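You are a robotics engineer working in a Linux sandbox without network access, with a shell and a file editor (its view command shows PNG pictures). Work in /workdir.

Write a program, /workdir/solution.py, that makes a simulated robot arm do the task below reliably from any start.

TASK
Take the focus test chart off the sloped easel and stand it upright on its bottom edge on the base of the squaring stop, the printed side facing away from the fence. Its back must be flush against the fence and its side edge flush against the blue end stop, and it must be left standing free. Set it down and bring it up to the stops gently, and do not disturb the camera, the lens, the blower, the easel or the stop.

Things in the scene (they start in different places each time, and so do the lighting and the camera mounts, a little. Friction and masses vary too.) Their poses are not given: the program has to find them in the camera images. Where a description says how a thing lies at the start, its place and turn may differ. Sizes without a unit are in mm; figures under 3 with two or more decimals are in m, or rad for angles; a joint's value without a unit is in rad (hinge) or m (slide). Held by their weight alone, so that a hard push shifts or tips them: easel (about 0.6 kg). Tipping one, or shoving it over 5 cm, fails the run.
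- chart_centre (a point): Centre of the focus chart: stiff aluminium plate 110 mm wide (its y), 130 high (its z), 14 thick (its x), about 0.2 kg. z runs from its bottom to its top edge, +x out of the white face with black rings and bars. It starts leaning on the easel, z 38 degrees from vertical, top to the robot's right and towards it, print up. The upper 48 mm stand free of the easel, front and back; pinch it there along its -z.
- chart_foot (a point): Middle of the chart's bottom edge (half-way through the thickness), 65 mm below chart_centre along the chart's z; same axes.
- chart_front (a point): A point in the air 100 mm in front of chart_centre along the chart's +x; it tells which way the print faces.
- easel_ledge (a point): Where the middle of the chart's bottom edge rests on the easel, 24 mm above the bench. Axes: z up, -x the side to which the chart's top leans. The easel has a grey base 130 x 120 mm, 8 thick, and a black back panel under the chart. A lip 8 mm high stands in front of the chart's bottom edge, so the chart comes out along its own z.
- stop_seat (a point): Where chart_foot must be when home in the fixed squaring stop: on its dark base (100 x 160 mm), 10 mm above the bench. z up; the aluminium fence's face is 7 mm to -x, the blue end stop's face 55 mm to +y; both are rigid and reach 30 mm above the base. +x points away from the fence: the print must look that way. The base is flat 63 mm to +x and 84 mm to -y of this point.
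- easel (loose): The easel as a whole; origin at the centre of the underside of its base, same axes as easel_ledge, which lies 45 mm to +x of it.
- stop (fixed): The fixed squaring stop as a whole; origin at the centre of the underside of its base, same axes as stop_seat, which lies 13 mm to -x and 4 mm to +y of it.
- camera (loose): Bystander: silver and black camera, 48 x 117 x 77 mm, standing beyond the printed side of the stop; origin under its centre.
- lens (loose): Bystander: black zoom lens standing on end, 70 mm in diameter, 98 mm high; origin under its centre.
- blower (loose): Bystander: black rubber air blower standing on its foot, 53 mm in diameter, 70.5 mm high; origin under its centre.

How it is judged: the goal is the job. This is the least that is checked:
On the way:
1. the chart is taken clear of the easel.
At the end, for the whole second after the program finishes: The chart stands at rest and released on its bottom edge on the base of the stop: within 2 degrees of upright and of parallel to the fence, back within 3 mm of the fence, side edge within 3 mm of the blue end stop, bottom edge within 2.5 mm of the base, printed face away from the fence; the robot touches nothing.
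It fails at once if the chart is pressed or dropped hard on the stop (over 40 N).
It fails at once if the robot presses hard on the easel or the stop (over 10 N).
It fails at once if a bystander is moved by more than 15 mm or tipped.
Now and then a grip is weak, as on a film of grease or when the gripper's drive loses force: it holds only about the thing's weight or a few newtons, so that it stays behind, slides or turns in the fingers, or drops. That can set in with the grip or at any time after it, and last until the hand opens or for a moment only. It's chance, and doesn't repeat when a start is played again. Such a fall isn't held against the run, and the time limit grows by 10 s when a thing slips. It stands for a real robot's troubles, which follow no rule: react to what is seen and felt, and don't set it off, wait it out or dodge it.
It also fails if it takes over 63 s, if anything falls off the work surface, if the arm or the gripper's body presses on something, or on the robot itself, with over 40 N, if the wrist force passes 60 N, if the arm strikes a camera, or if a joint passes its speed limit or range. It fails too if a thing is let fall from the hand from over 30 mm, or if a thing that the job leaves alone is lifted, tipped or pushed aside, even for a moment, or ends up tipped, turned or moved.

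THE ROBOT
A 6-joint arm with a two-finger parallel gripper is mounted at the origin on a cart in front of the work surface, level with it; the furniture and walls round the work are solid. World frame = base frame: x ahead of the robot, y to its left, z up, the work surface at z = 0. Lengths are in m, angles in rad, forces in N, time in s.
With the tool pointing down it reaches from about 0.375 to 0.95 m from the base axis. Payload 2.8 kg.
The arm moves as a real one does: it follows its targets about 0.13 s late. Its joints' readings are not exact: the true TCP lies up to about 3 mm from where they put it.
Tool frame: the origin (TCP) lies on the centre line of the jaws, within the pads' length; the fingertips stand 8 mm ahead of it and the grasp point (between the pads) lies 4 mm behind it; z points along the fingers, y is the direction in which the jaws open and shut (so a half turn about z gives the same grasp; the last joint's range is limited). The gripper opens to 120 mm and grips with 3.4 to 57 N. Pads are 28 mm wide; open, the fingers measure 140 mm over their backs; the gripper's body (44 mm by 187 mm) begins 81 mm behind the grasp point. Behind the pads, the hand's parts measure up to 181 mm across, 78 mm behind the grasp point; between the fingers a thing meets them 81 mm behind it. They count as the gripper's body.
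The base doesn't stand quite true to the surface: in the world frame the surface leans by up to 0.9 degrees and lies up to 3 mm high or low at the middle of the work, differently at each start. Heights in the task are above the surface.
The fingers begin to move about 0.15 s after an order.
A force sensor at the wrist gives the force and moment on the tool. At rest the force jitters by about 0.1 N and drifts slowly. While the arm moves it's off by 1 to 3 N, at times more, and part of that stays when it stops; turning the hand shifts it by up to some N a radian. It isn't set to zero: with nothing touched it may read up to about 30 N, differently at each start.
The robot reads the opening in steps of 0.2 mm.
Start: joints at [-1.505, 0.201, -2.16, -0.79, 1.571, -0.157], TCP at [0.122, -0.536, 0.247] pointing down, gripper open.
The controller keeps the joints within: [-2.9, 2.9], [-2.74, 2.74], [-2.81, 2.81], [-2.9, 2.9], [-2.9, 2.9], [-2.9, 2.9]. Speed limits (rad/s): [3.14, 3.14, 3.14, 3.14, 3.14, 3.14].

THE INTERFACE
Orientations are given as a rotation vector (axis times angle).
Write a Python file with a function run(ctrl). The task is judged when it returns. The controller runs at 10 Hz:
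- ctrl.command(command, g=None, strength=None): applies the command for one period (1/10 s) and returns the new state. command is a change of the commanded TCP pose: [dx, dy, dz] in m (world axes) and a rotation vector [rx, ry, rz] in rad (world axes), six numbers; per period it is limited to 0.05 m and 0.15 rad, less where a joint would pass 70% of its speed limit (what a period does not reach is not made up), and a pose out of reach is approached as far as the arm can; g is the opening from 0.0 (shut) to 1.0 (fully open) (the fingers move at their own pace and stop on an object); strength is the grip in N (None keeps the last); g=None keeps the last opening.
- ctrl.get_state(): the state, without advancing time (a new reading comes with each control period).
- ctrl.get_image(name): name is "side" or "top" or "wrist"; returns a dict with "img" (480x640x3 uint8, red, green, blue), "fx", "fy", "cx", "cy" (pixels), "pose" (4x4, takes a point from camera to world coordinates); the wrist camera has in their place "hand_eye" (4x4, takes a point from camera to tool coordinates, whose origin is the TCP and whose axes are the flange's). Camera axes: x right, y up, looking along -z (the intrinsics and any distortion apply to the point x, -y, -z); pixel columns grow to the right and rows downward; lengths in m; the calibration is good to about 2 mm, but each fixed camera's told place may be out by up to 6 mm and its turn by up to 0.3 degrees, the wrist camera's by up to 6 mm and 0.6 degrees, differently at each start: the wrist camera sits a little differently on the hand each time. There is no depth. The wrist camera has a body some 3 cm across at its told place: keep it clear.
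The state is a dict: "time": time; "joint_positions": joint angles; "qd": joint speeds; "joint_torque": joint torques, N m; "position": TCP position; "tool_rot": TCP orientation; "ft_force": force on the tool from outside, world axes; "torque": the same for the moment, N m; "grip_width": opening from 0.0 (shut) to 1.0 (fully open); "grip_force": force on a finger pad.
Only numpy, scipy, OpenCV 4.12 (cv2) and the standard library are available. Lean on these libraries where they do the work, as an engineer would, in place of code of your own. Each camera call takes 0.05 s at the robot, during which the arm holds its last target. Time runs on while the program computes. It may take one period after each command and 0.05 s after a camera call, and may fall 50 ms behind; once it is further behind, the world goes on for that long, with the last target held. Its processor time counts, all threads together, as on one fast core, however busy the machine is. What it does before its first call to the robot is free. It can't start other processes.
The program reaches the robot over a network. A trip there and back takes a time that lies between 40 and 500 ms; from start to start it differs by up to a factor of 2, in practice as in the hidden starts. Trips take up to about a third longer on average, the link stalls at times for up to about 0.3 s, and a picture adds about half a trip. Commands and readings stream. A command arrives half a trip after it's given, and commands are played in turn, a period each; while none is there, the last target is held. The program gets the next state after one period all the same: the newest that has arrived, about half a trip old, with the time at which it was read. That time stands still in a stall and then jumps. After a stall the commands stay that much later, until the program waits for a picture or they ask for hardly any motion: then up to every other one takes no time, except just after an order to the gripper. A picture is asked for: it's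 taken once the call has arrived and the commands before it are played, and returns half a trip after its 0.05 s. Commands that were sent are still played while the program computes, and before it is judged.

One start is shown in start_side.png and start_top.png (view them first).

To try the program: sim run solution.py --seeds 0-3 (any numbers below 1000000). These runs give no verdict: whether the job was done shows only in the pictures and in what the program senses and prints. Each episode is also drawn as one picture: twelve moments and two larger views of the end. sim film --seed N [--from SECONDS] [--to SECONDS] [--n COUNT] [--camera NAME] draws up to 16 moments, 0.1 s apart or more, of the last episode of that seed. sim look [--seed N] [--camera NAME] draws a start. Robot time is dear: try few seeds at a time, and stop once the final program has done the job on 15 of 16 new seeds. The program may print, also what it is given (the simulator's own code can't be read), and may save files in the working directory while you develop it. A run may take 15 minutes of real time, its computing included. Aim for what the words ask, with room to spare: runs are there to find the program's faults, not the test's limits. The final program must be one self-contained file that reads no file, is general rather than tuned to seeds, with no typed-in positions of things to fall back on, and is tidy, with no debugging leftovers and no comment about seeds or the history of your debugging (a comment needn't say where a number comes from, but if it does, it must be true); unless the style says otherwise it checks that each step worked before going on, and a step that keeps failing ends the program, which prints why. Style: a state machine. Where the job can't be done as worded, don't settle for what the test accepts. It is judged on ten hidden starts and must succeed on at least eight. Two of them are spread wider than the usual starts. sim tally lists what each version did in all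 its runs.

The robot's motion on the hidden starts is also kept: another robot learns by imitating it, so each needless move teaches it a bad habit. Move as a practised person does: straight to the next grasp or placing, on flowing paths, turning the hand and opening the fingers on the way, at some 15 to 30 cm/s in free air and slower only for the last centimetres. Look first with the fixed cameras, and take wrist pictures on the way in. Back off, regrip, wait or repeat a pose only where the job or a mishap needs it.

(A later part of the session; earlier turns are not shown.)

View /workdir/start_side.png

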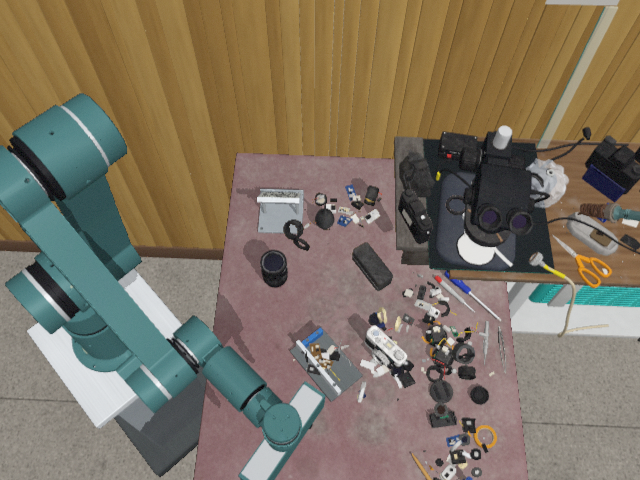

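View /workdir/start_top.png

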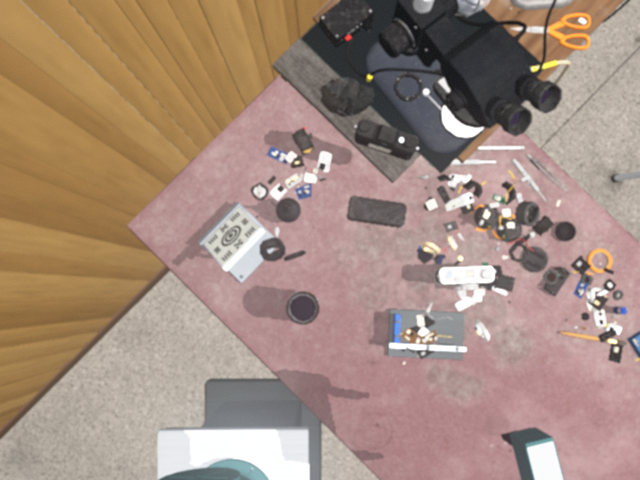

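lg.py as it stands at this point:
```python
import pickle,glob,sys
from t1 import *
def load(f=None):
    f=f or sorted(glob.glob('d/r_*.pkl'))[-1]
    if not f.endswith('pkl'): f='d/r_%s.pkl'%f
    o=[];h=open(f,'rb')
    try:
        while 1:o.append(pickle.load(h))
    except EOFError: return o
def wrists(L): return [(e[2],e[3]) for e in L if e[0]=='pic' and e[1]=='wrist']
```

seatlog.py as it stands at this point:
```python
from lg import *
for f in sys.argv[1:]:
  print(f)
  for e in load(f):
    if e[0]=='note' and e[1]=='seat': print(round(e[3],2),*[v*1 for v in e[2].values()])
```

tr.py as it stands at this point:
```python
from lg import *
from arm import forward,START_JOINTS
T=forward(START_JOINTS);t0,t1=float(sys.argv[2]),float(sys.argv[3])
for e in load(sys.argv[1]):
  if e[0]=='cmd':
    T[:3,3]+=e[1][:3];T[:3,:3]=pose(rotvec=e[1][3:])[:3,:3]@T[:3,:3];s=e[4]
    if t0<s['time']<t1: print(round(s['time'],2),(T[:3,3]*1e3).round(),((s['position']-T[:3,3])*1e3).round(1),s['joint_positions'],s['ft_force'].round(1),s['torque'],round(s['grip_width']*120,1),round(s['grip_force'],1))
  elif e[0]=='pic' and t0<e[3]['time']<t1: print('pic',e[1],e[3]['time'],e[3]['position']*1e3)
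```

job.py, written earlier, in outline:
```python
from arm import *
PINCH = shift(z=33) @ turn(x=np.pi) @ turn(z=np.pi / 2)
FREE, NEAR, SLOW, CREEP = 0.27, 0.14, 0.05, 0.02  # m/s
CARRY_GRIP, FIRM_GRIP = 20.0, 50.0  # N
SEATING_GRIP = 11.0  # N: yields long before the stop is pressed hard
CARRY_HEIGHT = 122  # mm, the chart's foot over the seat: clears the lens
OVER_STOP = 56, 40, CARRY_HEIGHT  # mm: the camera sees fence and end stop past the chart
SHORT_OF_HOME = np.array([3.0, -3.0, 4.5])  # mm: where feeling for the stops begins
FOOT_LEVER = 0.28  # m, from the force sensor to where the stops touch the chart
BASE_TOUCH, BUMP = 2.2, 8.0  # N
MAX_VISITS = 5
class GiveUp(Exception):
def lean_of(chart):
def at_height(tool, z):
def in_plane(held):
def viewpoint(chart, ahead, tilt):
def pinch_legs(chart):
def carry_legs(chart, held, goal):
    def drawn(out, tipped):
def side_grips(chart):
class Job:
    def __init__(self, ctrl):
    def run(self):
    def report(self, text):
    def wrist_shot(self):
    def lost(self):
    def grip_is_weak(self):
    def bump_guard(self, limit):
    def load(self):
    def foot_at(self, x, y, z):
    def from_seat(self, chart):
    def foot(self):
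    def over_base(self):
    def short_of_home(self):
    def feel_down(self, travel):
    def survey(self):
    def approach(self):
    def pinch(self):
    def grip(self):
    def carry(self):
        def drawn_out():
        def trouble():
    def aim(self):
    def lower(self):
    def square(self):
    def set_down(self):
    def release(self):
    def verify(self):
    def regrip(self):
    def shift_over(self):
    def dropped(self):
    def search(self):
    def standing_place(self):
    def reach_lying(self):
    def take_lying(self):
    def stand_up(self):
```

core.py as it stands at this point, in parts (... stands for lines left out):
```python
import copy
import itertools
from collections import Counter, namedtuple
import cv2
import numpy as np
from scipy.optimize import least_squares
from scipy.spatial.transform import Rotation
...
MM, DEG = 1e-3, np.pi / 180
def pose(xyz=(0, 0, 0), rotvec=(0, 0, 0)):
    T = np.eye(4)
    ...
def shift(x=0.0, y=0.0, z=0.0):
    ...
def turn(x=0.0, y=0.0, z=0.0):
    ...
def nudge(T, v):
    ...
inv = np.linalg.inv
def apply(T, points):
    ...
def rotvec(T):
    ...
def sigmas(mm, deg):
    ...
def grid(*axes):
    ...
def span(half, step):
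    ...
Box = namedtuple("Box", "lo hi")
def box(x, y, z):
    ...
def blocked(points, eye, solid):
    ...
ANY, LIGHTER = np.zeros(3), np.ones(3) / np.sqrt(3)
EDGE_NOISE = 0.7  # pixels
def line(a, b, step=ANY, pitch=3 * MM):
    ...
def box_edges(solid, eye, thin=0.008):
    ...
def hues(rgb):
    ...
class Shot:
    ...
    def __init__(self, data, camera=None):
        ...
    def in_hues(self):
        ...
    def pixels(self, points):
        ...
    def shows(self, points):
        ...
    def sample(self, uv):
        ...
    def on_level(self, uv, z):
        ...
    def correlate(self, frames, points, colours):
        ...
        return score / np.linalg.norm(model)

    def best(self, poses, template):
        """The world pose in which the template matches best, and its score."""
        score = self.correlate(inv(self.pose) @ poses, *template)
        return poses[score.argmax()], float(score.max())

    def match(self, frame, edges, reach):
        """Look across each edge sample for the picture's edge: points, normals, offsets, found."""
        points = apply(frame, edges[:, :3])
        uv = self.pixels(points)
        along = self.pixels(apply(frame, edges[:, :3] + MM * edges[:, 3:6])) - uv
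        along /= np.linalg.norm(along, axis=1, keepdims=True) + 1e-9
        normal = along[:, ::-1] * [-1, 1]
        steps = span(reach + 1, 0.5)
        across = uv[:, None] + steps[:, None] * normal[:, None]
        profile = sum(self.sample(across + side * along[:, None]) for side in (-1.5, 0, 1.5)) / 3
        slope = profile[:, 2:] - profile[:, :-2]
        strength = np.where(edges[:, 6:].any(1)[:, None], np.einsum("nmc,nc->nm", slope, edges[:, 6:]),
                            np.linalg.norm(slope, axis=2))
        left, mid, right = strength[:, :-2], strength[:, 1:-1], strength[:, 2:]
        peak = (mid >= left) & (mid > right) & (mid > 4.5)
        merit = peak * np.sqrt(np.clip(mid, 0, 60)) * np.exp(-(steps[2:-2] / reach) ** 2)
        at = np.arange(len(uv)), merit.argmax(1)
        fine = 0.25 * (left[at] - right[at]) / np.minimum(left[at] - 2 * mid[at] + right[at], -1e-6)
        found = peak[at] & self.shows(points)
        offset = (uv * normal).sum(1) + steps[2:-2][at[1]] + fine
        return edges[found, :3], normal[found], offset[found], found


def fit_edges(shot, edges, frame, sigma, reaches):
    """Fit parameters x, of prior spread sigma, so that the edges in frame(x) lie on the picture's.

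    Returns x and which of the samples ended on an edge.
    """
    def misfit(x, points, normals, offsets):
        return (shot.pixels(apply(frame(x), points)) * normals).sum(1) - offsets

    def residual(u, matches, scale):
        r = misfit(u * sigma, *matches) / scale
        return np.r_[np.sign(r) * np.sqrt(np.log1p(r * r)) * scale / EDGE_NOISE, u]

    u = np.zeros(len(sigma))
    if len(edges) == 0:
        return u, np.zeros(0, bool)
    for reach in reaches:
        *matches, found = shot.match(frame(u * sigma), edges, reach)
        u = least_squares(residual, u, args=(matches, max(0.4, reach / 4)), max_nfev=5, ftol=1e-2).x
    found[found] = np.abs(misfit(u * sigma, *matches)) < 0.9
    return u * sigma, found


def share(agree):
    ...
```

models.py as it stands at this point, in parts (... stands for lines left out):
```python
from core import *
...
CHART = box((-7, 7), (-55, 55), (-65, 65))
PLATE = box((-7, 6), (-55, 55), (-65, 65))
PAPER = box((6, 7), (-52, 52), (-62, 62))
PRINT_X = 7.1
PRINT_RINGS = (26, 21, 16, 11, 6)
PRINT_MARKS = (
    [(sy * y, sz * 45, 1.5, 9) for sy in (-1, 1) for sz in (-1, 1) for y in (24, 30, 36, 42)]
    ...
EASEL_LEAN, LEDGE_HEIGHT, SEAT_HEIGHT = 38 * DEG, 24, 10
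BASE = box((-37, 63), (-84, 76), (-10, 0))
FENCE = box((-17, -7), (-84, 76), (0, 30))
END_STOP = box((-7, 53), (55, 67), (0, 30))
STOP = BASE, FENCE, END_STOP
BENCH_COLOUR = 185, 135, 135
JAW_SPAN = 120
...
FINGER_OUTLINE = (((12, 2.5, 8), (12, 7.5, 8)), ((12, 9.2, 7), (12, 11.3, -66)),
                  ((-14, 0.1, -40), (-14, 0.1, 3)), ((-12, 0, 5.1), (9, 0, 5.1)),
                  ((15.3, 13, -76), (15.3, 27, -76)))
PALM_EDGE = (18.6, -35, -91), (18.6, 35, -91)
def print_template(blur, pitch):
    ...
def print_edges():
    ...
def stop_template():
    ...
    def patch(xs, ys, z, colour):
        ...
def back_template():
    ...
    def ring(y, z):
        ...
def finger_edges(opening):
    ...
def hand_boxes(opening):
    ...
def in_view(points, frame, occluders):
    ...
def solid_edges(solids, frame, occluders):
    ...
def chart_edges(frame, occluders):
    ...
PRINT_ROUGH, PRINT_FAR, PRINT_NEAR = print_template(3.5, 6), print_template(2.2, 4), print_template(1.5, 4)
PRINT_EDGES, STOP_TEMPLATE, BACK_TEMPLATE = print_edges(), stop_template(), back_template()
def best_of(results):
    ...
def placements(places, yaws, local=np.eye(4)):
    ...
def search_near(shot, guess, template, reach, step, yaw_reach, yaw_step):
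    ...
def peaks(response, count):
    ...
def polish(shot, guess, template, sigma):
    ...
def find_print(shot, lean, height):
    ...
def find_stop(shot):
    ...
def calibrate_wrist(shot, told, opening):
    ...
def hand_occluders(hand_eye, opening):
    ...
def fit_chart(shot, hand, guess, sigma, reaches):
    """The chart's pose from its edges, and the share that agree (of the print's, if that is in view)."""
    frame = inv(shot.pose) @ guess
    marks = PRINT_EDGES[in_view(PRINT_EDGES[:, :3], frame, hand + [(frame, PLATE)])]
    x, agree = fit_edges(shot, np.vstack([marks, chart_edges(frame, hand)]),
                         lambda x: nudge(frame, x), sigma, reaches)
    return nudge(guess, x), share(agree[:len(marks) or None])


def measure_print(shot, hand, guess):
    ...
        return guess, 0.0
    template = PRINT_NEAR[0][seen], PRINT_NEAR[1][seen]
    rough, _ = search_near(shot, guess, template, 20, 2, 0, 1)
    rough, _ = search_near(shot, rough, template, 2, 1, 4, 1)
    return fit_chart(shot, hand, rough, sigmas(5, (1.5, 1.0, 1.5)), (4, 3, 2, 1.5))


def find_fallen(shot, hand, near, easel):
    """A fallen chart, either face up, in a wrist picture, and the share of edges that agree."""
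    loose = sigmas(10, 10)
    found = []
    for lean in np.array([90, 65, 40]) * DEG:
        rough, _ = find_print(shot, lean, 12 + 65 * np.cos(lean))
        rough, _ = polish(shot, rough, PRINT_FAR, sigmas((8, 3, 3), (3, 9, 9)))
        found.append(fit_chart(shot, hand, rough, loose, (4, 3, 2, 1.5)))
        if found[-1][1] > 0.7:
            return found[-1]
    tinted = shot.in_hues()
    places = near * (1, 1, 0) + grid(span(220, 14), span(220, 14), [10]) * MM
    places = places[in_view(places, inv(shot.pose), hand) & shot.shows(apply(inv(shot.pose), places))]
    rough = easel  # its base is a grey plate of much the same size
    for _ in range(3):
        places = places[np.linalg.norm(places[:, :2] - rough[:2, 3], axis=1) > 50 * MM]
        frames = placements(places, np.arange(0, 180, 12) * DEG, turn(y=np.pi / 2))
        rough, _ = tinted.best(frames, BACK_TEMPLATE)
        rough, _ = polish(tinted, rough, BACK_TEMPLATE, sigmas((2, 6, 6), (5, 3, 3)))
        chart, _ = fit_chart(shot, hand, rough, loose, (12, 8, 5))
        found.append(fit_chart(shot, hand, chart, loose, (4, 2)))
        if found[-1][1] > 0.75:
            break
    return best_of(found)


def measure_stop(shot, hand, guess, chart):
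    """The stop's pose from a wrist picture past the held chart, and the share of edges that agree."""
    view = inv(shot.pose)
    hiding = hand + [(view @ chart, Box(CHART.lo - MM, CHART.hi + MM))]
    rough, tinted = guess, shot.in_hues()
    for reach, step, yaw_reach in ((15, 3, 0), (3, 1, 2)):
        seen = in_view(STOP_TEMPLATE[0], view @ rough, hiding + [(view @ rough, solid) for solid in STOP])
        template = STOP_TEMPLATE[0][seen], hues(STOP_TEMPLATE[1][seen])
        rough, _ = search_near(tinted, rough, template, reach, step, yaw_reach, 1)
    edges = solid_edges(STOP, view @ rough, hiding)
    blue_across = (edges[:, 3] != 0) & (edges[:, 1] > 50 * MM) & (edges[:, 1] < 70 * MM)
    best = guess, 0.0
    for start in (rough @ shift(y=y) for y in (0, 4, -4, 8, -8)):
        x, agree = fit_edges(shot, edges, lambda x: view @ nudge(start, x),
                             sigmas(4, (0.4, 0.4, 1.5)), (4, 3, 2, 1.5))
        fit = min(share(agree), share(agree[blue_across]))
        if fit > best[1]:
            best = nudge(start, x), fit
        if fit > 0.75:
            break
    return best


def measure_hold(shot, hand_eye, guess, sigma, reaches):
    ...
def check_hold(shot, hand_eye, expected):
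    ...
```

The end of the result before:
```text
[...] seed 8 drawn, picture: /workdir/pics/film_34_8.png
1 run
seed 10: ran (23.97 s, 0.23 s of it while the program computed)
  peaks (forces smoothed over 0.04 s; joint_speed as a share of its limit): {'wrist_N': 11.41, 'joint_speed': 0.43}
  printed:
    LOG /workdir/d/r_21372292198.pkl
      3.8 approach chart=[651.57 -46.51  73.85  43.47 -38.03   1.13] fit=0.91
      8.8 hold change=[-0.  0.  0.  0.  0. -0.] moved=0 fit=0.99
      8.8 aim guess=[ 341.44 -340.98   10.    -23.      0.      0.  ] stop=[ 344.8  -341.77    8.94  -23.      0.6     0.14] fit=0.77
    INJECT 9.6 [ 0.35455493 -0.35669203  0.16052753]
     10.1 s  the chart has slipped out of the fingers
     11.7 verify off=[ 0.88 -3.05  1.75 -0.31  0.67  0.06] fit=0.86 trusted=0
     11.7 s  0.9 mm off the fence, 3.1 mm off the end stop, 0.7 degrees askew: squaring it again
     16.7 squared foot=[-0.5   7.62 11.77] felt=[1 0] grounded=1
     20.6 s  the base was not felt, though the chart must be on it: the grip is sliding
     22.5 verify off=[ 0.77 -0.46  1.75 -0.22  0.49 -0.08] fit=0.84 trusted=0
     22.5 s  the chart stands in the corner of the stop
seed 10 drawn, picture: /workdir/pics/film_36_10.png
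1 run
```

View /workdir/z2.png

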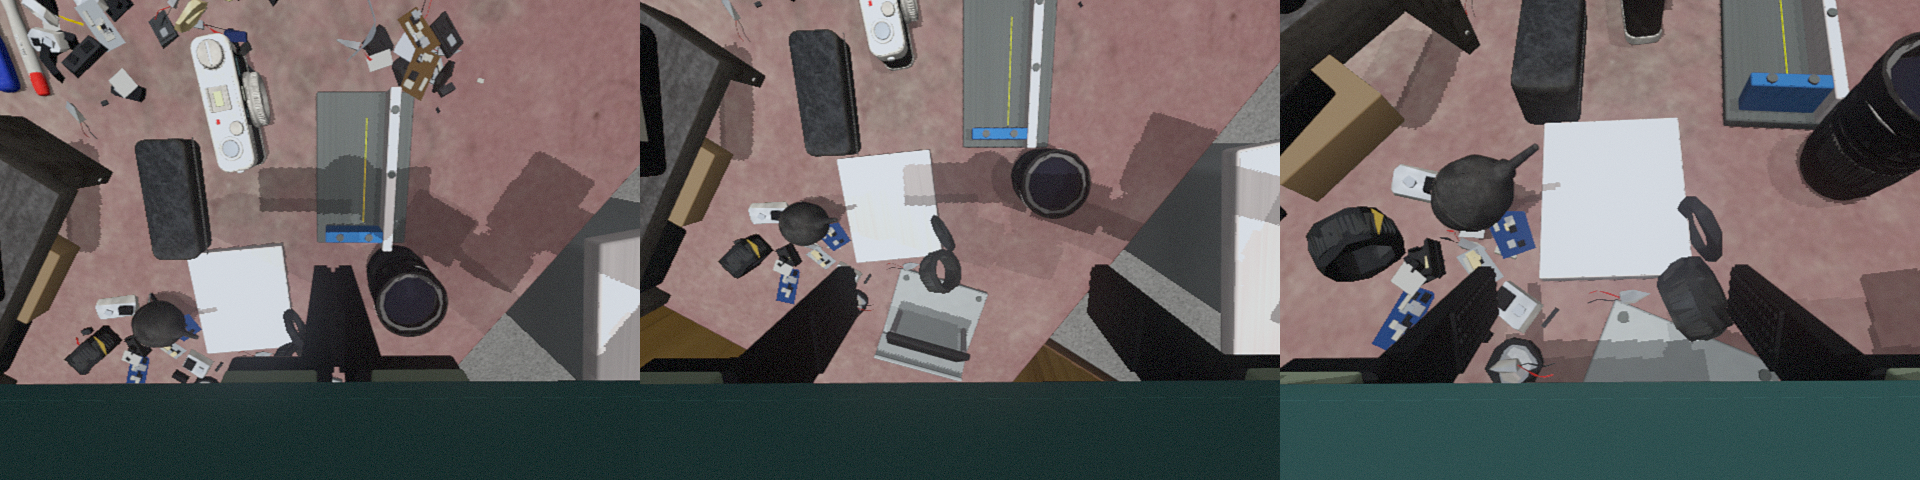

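```bash
cd /workdir; python3 - <<'E'
from lg import *
rows=[]
for f in ('21372254146','21372223895','21372335525'):
    L=load(f);W=wrists(L);T=[e[2] for e in L if e[0]=='pic' and e[1]=='top']
    I=[d['img'][...,::-1] for d,s in W[2:]]
    if f=='21372254146': I=[I[1],I[2]]
    if f=='21372335525': I=I[1:4] if len(I)>4 else I[:3]
    I=(I+[T[-1]['img'][...,::-1]]*3)[:3];rows.append(np.hstack(I))
cv2.imwrite('z.png',np.vstack(rows))
E
python3 seatlog.py 21372292198; python3 tr.py 21372292198 12 21 | cut -d']' -f1,2,4- | awk 'NR%2'
```

View /workdir/z.png

```text
21372292198
14.24 [-6. -6.] 10.0 [ 0.33 -2.13  3.33] [0. 0. 0.] [0 0]
14.34 [-5.4 -5.4] 9.5 [ 0.58 -2.52  4.5 ] [-0.25  0.05 -0.64] [0 0]
14.44 [-4.8 -4.8] 9.0 [ 1.4  -2.76  5.93] [-0.26 -0.04 -0.86] [0 0]
14.54 [-4.2 -4.2] 8.5 [ 2.51 -3.47  7.96] [-0.33  0.04  0.6 ] [0 0]
14.64 [-3.6 -3.6] 8.5 [ 2.91 -3.77  8.29] [-0.4   0.03  0.56] [0 0]
14.74 [-3. -3.] 8.5 [ 2.94 -3.79  8.3 ] [-0.4   0.06  0.41] [0 0]
14.84 [-2.4 -2.4] 8.5 [ 2.93 -3.78  8.28] [-0.33  0.09  0.02] [0 0]
14.94 [-1.8 -1.8] 8.5 [ 3.31 -4.    8.94] [-0.42  0.02  0.38] [0 0]
15.04 [-1.2 -1.2] 8.5 [ 3.45 -4.14  9.36] [-0.48 -0.02  0.1 ] [0 0]
15.14 [-0.6 -0.6] 8.5 [ 3.24 -3.93  9.63] [0.12 0.45 1.82] [0 0]
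15.24 [-0. -0.] 8.5 [ 1.79 -2.7   9.21] [0.32 0.2  2.57] [0 0]
15.34 [0.6 0.6] 11.712326311516945 [ 0.62 -2.03  8.99] [0.33 0.34 3.06] [0 0]
15.44 [0.37 1.2 ] 11.712326311516945 [-0.07 -1.02  9.71] [ 1.67  0.06 -0.12] [1 0]
15.54 [0.37 1.8 ] 11.712326311516945 [ 0.47 -1.23 12.52] [0.52 0.29 0.55] [1 0]
15.64 [0.37 2.4 ] 11.712326311516945 [ 0.42 -0.29 12.98] [0.54 0.45 1.99] [1 0]
15.74 [0.37 3.  ] 11.712326311516945 [ 0.37  0.84 12.71] [0.66 0.61 2.55] [1 0]
15.84 [0.37 3.6 ] 11.712326311516945 [ 0.36  1.69 12.53] [0.6  0.66 2.2 ] [1 0]
15.94 [0.37 4.2 ] 11.712326311516945 [ 0.35  2.42 12.39] [0.63 0.68 2.82] [1 0]
16.04 [0.37 4.8 ] 11.712326311516945 [ 0.11  3.51 12.09] [1.57 0.77 2.48] [1 0]
16.14 [0.37 5.4 ] 11.712326311516945 [-0.02  4.29 11.92] [1.76 0.75 2.32] [1 0]
16.24 [0.37 6.  ] 11.712326311516945 [-0.26  4.99 11.85] [1.97 0.86 1.43] [1 0]
16.34 [0.37 6.6 ] 11.712326311516945 [-0.3   5.65 11.94] [2.04 0.85 1.04] [1 0]
16.44 [0.37 7.2 ] 11.712326311516945 [-0.34  6.26 11.93] [2.01 0.9  1.89] [1 0]
16.54 [0.37 7.8 ] 11.712326311516945 [-0.4   6.92 11.87] [2.09 0.88 2.14] [1 0]
16.64 [0.37 8.4 ] 11.712326311516945 [-0.5   7.62 11.77] [2.14 0.8  2.44] [1 0]
12.04 [ 375. -362.  172.] [10.9 -6.3  6.5] [1.9 8.5 4.8] [-0.18 -0.14 -0.13] 58.0 0.0
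12.24 [ 354. -351.  159.] [20.7 -9.3  9.4] [2.  7.8 5.1] [-0.16 -0.11 -0.14] 53.3 0.0
12.44 [ 347. -346.  138.] [ 9.8 -3.4 17.1] [1.6 8.1 4.7] [-0.11 -0.05 -0.17] 48.4 0.0
12.64 [ 346. -346.  119.] [ 4.1 -1.2 18.8] [2.5 8.5 4.5] [-0.03  0.02 -0.15] 43.5 0.0
12.84 [ 346. -346.  110.] [ 2.4 -0.2  9.7] [1.6 8.4 4.5] [ 0.01  0.1  -0.17] 38.8 0.0
13.04 [ 346. -346.  109.] [ 2.2 -0.4  2.9] [1.3 8.5 4.4] [-0.01  0.1  -0.18] 38.0 0.0
13.24 [ 346. -346.  109.] [ 0.7 -0.3  0.8] [1.8 8.5 5.4] [-0.02  0.09 -0.19] 38.0 0.0
13.44 [ 346. -346.  109.] [ 0.  -0.2  0.4] [1.8 8.7 5.1] [-0.03  0.09 -0.19] 23.5 0.0
13.64 [ 346. -346.  109.] [-0.2 -0.1  0.2] [1.8 8.5 5.3] [-0.02  0.08 -0.19] 15.7 0.0
13.84 [ 346. -346.  109.] [-0.2  0.  -0.1] [1.8 8.6 5.4] [ 0.01  0.12 -0.19] 13.9 20.0
14.04 [ 346. -347.  114.] [-0.4  0.7 -4.8] [2.  7.8 5.7] [-0.14 -0.04 -0.2 ] 13.9 8.5
14.24 [ 347. -346.  114.] [-1.6  1.2 -3.4] [2.5 8.1 4.3] [-0.07 -0.07 -0.16] 13.9 8.5
14.44 [ 348. -349.  116.] [-2.1  3.  -3. ] [1.4 8.8 2.3] [ 0.01  0.09 -0.17] 13.9 11.0
14.64 [ 348. -347.  116.] [-0.6  0.1 -0.2] [1.6 8.7 3.8] [ 0.    0.14 -0.18] 13.9 11.0
14.84 [ 347. -346.  116.] [ 0.  -1.5 -0.2] [1.6 8.7 3.2] [-0.02  0.12 -0.18] 13.9 11.0
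15.04 [ 346. -344.  116.] [ 0.9 -3.4  0.8] [1.5 8.7 3.3] [ 0.03  0.15 -0.19] 13.9 11.0
15.24 [ 346. -343.  116.] [ 0.5 -3.2  0.7] [1.8 8.2 5.8] [-0.12 -0.03 -0.19] 13.9 11.0
15.44 [ 345. -341.  119.] [-0.  -2.5 -2. ] [3.1 8.3 3.1] [-0.23 -0.39 -0.14] 13.9 11.0
15.64 [ 346. -340.  119.] [-0.7 -2.4  1.3] [1.9 7.5 5.2] [-0.21 -0.06 -0.14] 13.9 11.0
15.84 [ 347. -339.  119.] [-0.2 -1.8  0.8] [2.3 7.2 5.4] [-0.27 -0.05 -0.17] 13.9 11.0
16.04 [ 347. -338.  119.] [-0.2 -1.3  0.4] [2.8 6.3 5.7] [-0.4  -0.29 -0.19] 13.9 11.0
16.24 [ 348. -337.  119.] [-0.4 -1.   0.1] [3.2 6.3 4.6] [-0.47 -0.38 -0.18] 13.9 11.0
16.44 [ 348. -336.  119.] [-0.4 -0.9  0.2] [3.4 6.3 5.1] [-0.48 -0.39 -0.2 ] 14.1 11.0
16.64 [ 349. -335.  119.] [-0.5 -0.8  0.1] [3.4 6.3 5.6] [-0.47 -0.43 -0.19] 14.1 11.0
16.84 [ 349. -335.  118.] [-0.2  0.4  0.5] [3.4 6.3 5.5] [-0.48 -0.47 -0.2 ] 14.1 11.0
17.04 [ 349. -335.  117.] [-0.3  0.5  1.6] [3.7 6.5 5.9] [-0.4  -0.51 -0.19] 14.1 11.0
17.24 [ 349. -335.  116.] [0.  0.3 2.9] [3.4 8.  5.9] [-0.12 -0.45 -0.2 ] 14.1 11.0
17.44 [ 349. -335.  115.] [ 0.  -0.   2.1] [4.  7.1 6.4] [-0.27 -0.51 -0.21] 13.9 11.0
17.64 [ 349. -335.  113.] [-0.   0.   1.5] [3.9 7.6 6.2] [-0.28 -0.54 -0.2 ] 14.1 11.0
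17.84 [ 349. -335.  112.] [-0.  -0.   1.3] [4.3 7.5 6.1] [-0.27 -0.51 -0.2 ] 14.1 11.0
18.04 [ 349. -335.  111.] [-0.1 -0.1  1.3] [3.7 7.3 6.2] [-0.25 -0.46 -0.2 ] 14.1 11.0
18.24 [ 349. -335.  110.] [-0.1  0.2  1.2] [4.2 7.1 6.2] [-0.31 -0.59 -0.19] 14.1 11.0
18.44 [ 349. -335.  109.] [-0.2  0.2  1.2] [4.1 7.6 6.3] [-0.31 -0.58 -0.19] 14.1 11.0
18.64 [ 349. -335.  107.] [-0.1  0.2  1.2] [4.  7.2 5.9] [-0.3  -0.57 -0.2 ] 14.1 11.0
18.84 [ 349. -335.  106.] [-0.1  0.2  1.2] [3.9 7.2 6. ] [-0.29 -0.59 -0.19] 14.1 11.0
19.04 [ 349. -335.  105.] [-0.2  0.2  1.2] [3.9 7.3 6. ] [-0.29 -0.58 -0.18] 14.1 11.0
19.24 [ 349. -335.  104.] [-0.2  0.2  1.2] [3.9 7.2 6.5] [-0.3  -0.57 -0.19] 14.1 11.0
19.44 [ 349. -335.  103.] [-0.2  0.1  1.2] [4.1 7.4 6.4] [-0.29 -0.57 -0.2 ] 14.1 11.0
19.64 [ 349. -335.  101.] [-0.2  0.1  1.2] [4.  7.2 6.2] [-0.3  -0.59 -0.18] 14.1 11.0
19.84 [ 349. -335.  100.] [-0.2  0.1  1.2] [4.3 7.3 6.6] [-0.31 -0.59 -0.19] 14.1 11.0
20.04 [ 349. -335.   99.] [-0.2  0.1  1.2] [4.  7.1 6. ] [-0.31 -0.61 -0.2 ] 14.1 11.0
20.24 [ 349. -335.   98.] [-0.2  0.1  1.2] [4.3 7.1 6.7] [-0.3  -0.64 -0.19] 14.1 11.0
20.44 [ 349. -335.   97.] [-0.2  0.1  1.2] [4.2 7.3 6.5] [-0.31 -0.64 -0.2 ] 14.1 11.0
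20.64 [ 349. -335.   95.] [-0.2  0.1  1.2] [4.5 7.2 6.2] [-0.31 -0.64 -0.2 ] 14.1 11.0
20.84 [ 349. -335.   95.] [-0.2  0.1  0.1] [4.4 7.  6.2] [-0.34 -0.66 -0.18] 14.1 11.0
```

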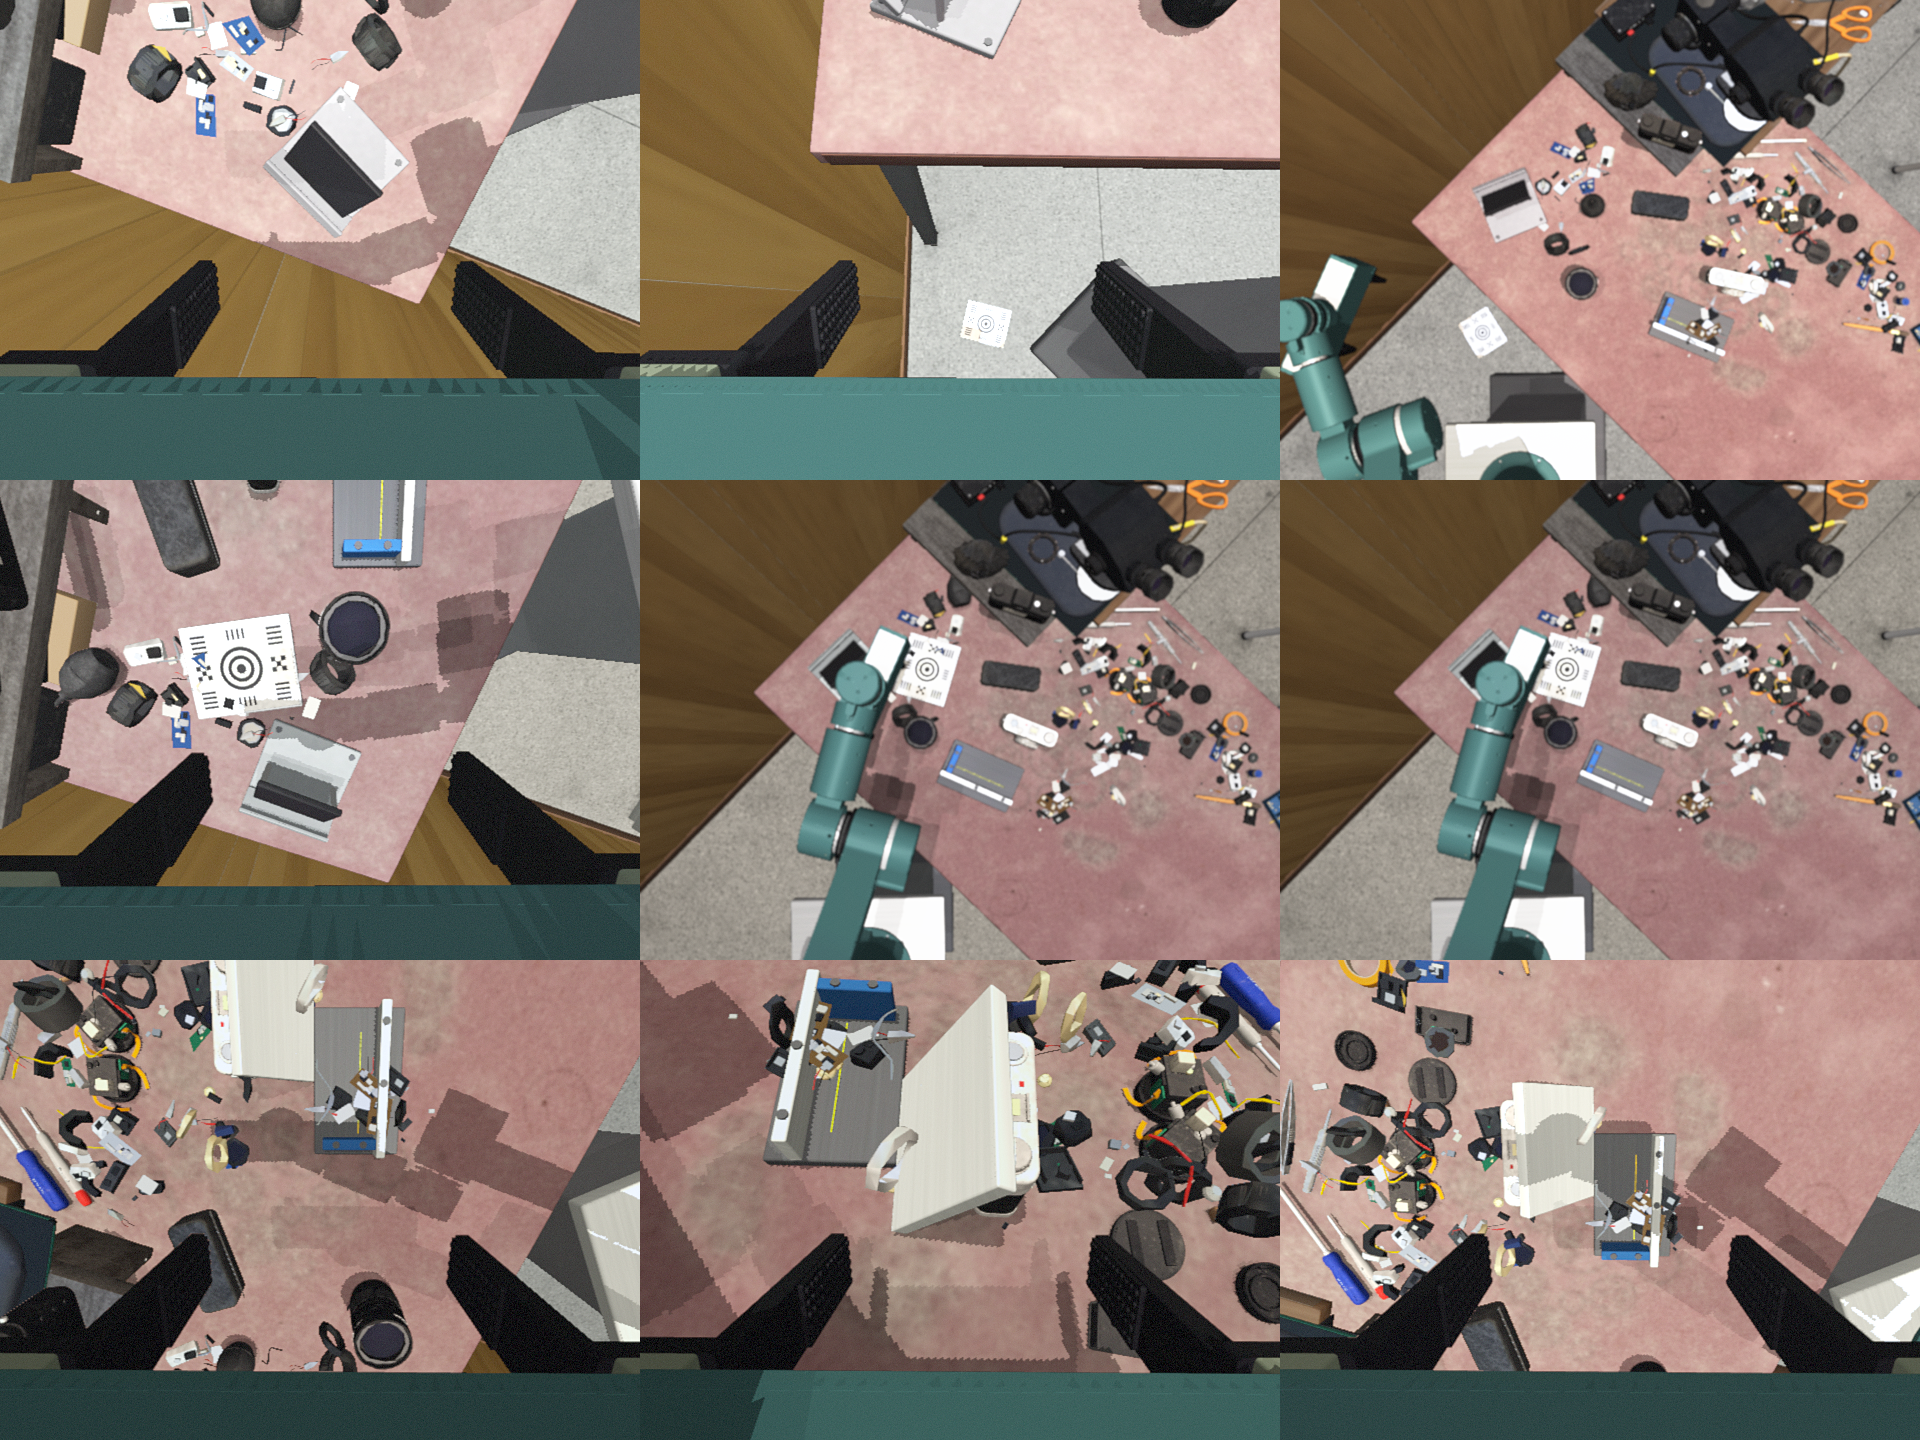

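```bash
cd /workdir; python3 - <<'E'
def edit(f):
    global s; s=open(f).read()
def rep(a,b,new):
    global s
    i=s.index(a);j=s.index(b,i) if b else len(s);s=s[:i]+new+s[j:]
def sub(a,b):
    global s
    assert a in s,a
    s=s.replace(a,b)
edit('core.py')
sub("def match(self, frame, edges, reach):","def match(self, frame, edges, reach, faintest):");sub("(mid > 4.5)","(mid > faintest)")
sub("def fit_edges(shot, edges, frame, sigma, reaches):","def fit_edges(shot, edges, frame, sigma, reaches, faintest=4.5):");sub("edges, reach)\n        u =","edges, reach, faintest)\n        u =")
open('core.py','w').write(s)
edit('models.py')
sub('''    x, agree = fit_edges(shot, np.vstack([marks, chart_edges(frame, hand)]),
                         lambda x: nudge(frame, x), sigma, reaches)
    return nudge(guess, x), share(agree[:len(marks) or None])''','''    x, agree = fit_edges(shot, np.vstack([marks, chart_edges(frame, hand)]),
                         lambda x: nudge(frame, x), sigma, reaches, faintest=4.5 if len(marks) else 9)
    return nudge(guess, x), share(agree[:len(marks) or None])''')
rep("def find_fallen(","def measure_stop",'''def rests_on_bench(chart):
    lowest = apply(chart, grid(*np.transpose(CHART)))[:, 2].min()
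    return -10 * MM < lowest < 35 * MM


def find_fallen(shot, hand, near, easel):
    """A fallen chart, flat or leaning, either face up, in a wrist picture; and the share of edges that agree."""
    loose, tinted = sigmas(10, 10), shot.in_hues()

    def print_up():
        for lean in np.array([90, 65, 40]) * DEG:
            rough, _ = find_print(shot, lean, 12 + 65 * np.cos(lean))
            rough, score = polish(shot, rough, PRINT_FAR, sigmas((8, 3, 3), (3, 9, 9)))
            if score > 0.55:
                yield fit_chart(shot, hand, rough, loose, (4, 3, 2, 1.5))

    def print_down():
        for lean, turns in ((90 * DEG, 180), (62 * DEG, 360), (40 * DEG, 360)):
            places = near * (1, 1, 0) + grid(span(210, 15), span(210, 15), [8 + 65 * np.cos(lean)]) * MM
            places = places[in_view(places, inv(shot.pose), hand) & shot.shows(apply(inv(shot.pose), places))]
            # The easel's base is a grey plate of much the same size.
            places = places[np.linalg.norm(places[:, :2] - easel[:2, 3], axis=1) > 50 * MM]
            rough, _ = tinted.best(placements(places, np.arange(0, turns, 15) * DEG, turn(y=lean)), BACK_TEMPLATE)
            rough, score = polish(tinted, rough, BACK_TEMPLATE, sigmas((3, 6, 6), (6, 5, 5)))
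            if score > 0.55:
                for half_turn in (0, np.pi / 2):
                    chart, _ = fit_chart(shot, hand, rough @ turn(x=half_turn), sigmas(20, 20), (16, 12, 8, 5))
                    yield fit_chart(shot, hand, chart, loose, (4, 2))

    best = easel, 0.0
    for found in itertools.chain(print_up(), print_down()):
        if VERB: print('    ',show(found[0]),round(found[1],2),rests_on_bench(found[0]))
        if rests_on_bench(found[0]):
            best = best_of([best, found])
        if best[1] > 0.78:
            break
    return best


''')
open('models.py','w').write(s)
E
cat > t8.py <<'E'
from lg import *
import models;models.VERB=1;models.show=show
from job import *
I=[]
for f,ks in (('21240090172',(2,3,4)),('21372254146',(3,4,5)),('21372223895',(2,)),('21372335525',(2,3,4,5,6))):
    L=load(f);W=wrists(L);N={}
    for e in L:
        if e[0]=='note': N.setdefault(e[1],e[2])
    he=N['survey']['he'];ez=N['survey']['chart']@shift(z=-65)@turn(y=EASEL_LEAN)@shift(x=-45,z=-24)
    for k in ks:
        if k>=len(W):continue
        d,s=W[k];T=toolof(s);S=Shot(d,T@he);t=time.process_time();hand=hand_occluders(he,s['grip_width']*120)
        c,fit=find_fallen(S,hand,N['search']['last'][:3,3],ez);print(f,k,show(c),round(fit,2),round(time.process_time()-t,2))
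        F=inv(S.pose)@c;im=draw(S,[(F,chart_edges(F,hand))],1);cv2.putText(im,'%.2f'%fit,(10,460),0,1,(255,255,255),2);I.append(im)
while len(I)%3:I.append(I[0]*0)
cv2.imwrite('z.png',np.vstack([np.hstack(I[i:i+3]) for i in range(0,len(I),3)]))
L=load('21372223895');N={e[1]:e[2] for e in L if e[0]=='note'};c=N['search']['chart'];c=c if c[1,1]>0 else c@turn(x=np.pi);he=N['survey']['he']
for g in side_grips(c):
    st=N['survey']['stop']@shift(26,-16,65)@g;tk=c@g
    print(show(g)[4],joints(tk),wrist_frame(joints(tk))[2,3].round(2),(tk@he)[2,3].round(3),joints(st),(st@he)[2,3].round(3))
E
OMP_NUM_THREADS=1 python3 t8.py
```

View /workdir/z.png

```text
     [ 581.18 -162.84   -1.93  -40.99   86.18 -124.54] 0.72 False
     [ 543.44 -186.98   56.18  -53.54   89.21  -47.66] 0.62 False
     [ 567.06 -182.53   36.59  151.68   64.17  -31.14] 0.62 True
     [ 579.12 -168.98    4.43  139.43   88.07   54.51] 0.74 True
21240090172 2 [ 579.12 -168.98    4.43  139.43   88.07   54.51] 0.74 1.37
     [ 576.43 -169.83    7.79  -62.52   89.47 -146.77] 0.89 True
21240090172 3 [ 576.43 -169.83    7.79  -62.52   89.47 -146.77] 0.89 0.84
     [ 575.21 -169.54    6.8   -96.03   89.88  179.52] 0.83 True
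21240090172 4 [ 575.21 -169.54    6.8   -96.03   89.88  179.52] 0.83 0.83
21372254146 3 [620.38   6.88   0.    21.     0.     0.  ] 0.0 1.2
21372254146 4 [620.38   6.88   0.    21.     0.     0.  ] 0.0 1.06
21372254146 5 [620.38   6.88   0.    21.     0.     0.  ] 0.0 1.05
     [ 630.48 -130.1    10.02  171.2   -85.5   170.84] 0.92 True
21372223895 2 [ 630.48 -130.1    10.02  171.2   -85.5   170.84] 0.92 0.29
21372335525 2 [609.41  15.67   0.    67.     0.     0.  ] 0.0 1.2
21372335525 3 [609.41  15.67   0.    67.     0.     0.  ] 0.0 1.13
     [ 398.35 -531.69   69.23  -20.52   33.35    3.87] 0.54 True
     [ 399.78 -529.38   65.55  -26.57   36.24   88.98] 0.58 True
21372335525 4 [ 399.78 -529.38   65.55  -26.57   36.24   88.98] 0.58 1.12
21372335525 5 [609.41  15.67   0.    67.     0.     0.  ] 0.0 1.15
21372335525 6 [609.41  15.67   0.    67.     0.     0.  ] 0.0 1.12
-68.0 [-0.35  1.16 -2.17 -2.22  1.6   3.11] 0.13 0.12 [-0.64  0.88 -1.3   0.57  1.38  3.06] 0.238
68.00000000000001 [-0.35  1.16 -2.17 -2.22  1.6  -0.03] 0.13 0.185 [-0.64  0.88 -1.3   0.57  1.38 -0.08] 0.103
-60.00000000000001 [-0.35  1.28 -2.14 -2.44  1.6   3.12] 0.09 0.102 [-0.65  0.78 -1.45  0.38  1.39  3.03] 0.253
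60.000000000000036 [-0.35  1.28 -2.14 -2.44  1.6  -0.03] 0.09 0.184 [-0.65  0.78 -1.45  0.38  1.39 -0.11] 0.126
-75.0 [-0.35  1.06 -2.17 -2.    1.59  3.11] 0.17 0.134 [-0.64  0.97 -1.17  0.73  1.37  3.09] 0.223
75.00000000000001 [-0.35  1.06 -2.17 -2.    1.59 -0.03] 0.17 0.183 [-0.64  0.97 -1.17  0.73  1.37 -0.05] 0.082
-52.0 [-0.35  1.4  -2.07 -2.64  1.61  3.12] 0.05 0.081 [-0.65  0.69 -1.59  0.19  1.4   3.01] 0.265
52.0 [-0.35  1.4  -2.07 -2.64  1.61 -0.02] 0.05 0.18 [-0.65  0.69 -1.59  0.19  1.4  -0.13] 0.15
-43.99999999999999 [-0.36  1.5  -1.99 -2.8   1.61  3.12] 0.01 0.059 [-0.66  0.61 -1.73 -0.01  1.42  2.98] 0.274
43.999999999999986 [-0.36  1.5  -1.99 -2.8   1.61 -0.02] 0.01 0.172 [-0.66  0.61 -1.73 -0.01  1.42 -0.16] 0.173
-34.99999999999999 [-0.36  1.61 -1.87 -2.95  1.61  3.13] -0.04 0.034 [-0.67  0.53 -1.88 -0.25  1.44  2.95] 0.281
34.999999999999986 [-0.36  1.61 -1.87 -2.95  1.61 -0.01] -0.04 0.16 [-0.67  0.53 -1.88 -0.25  1.44 -0.19] 0.197
```

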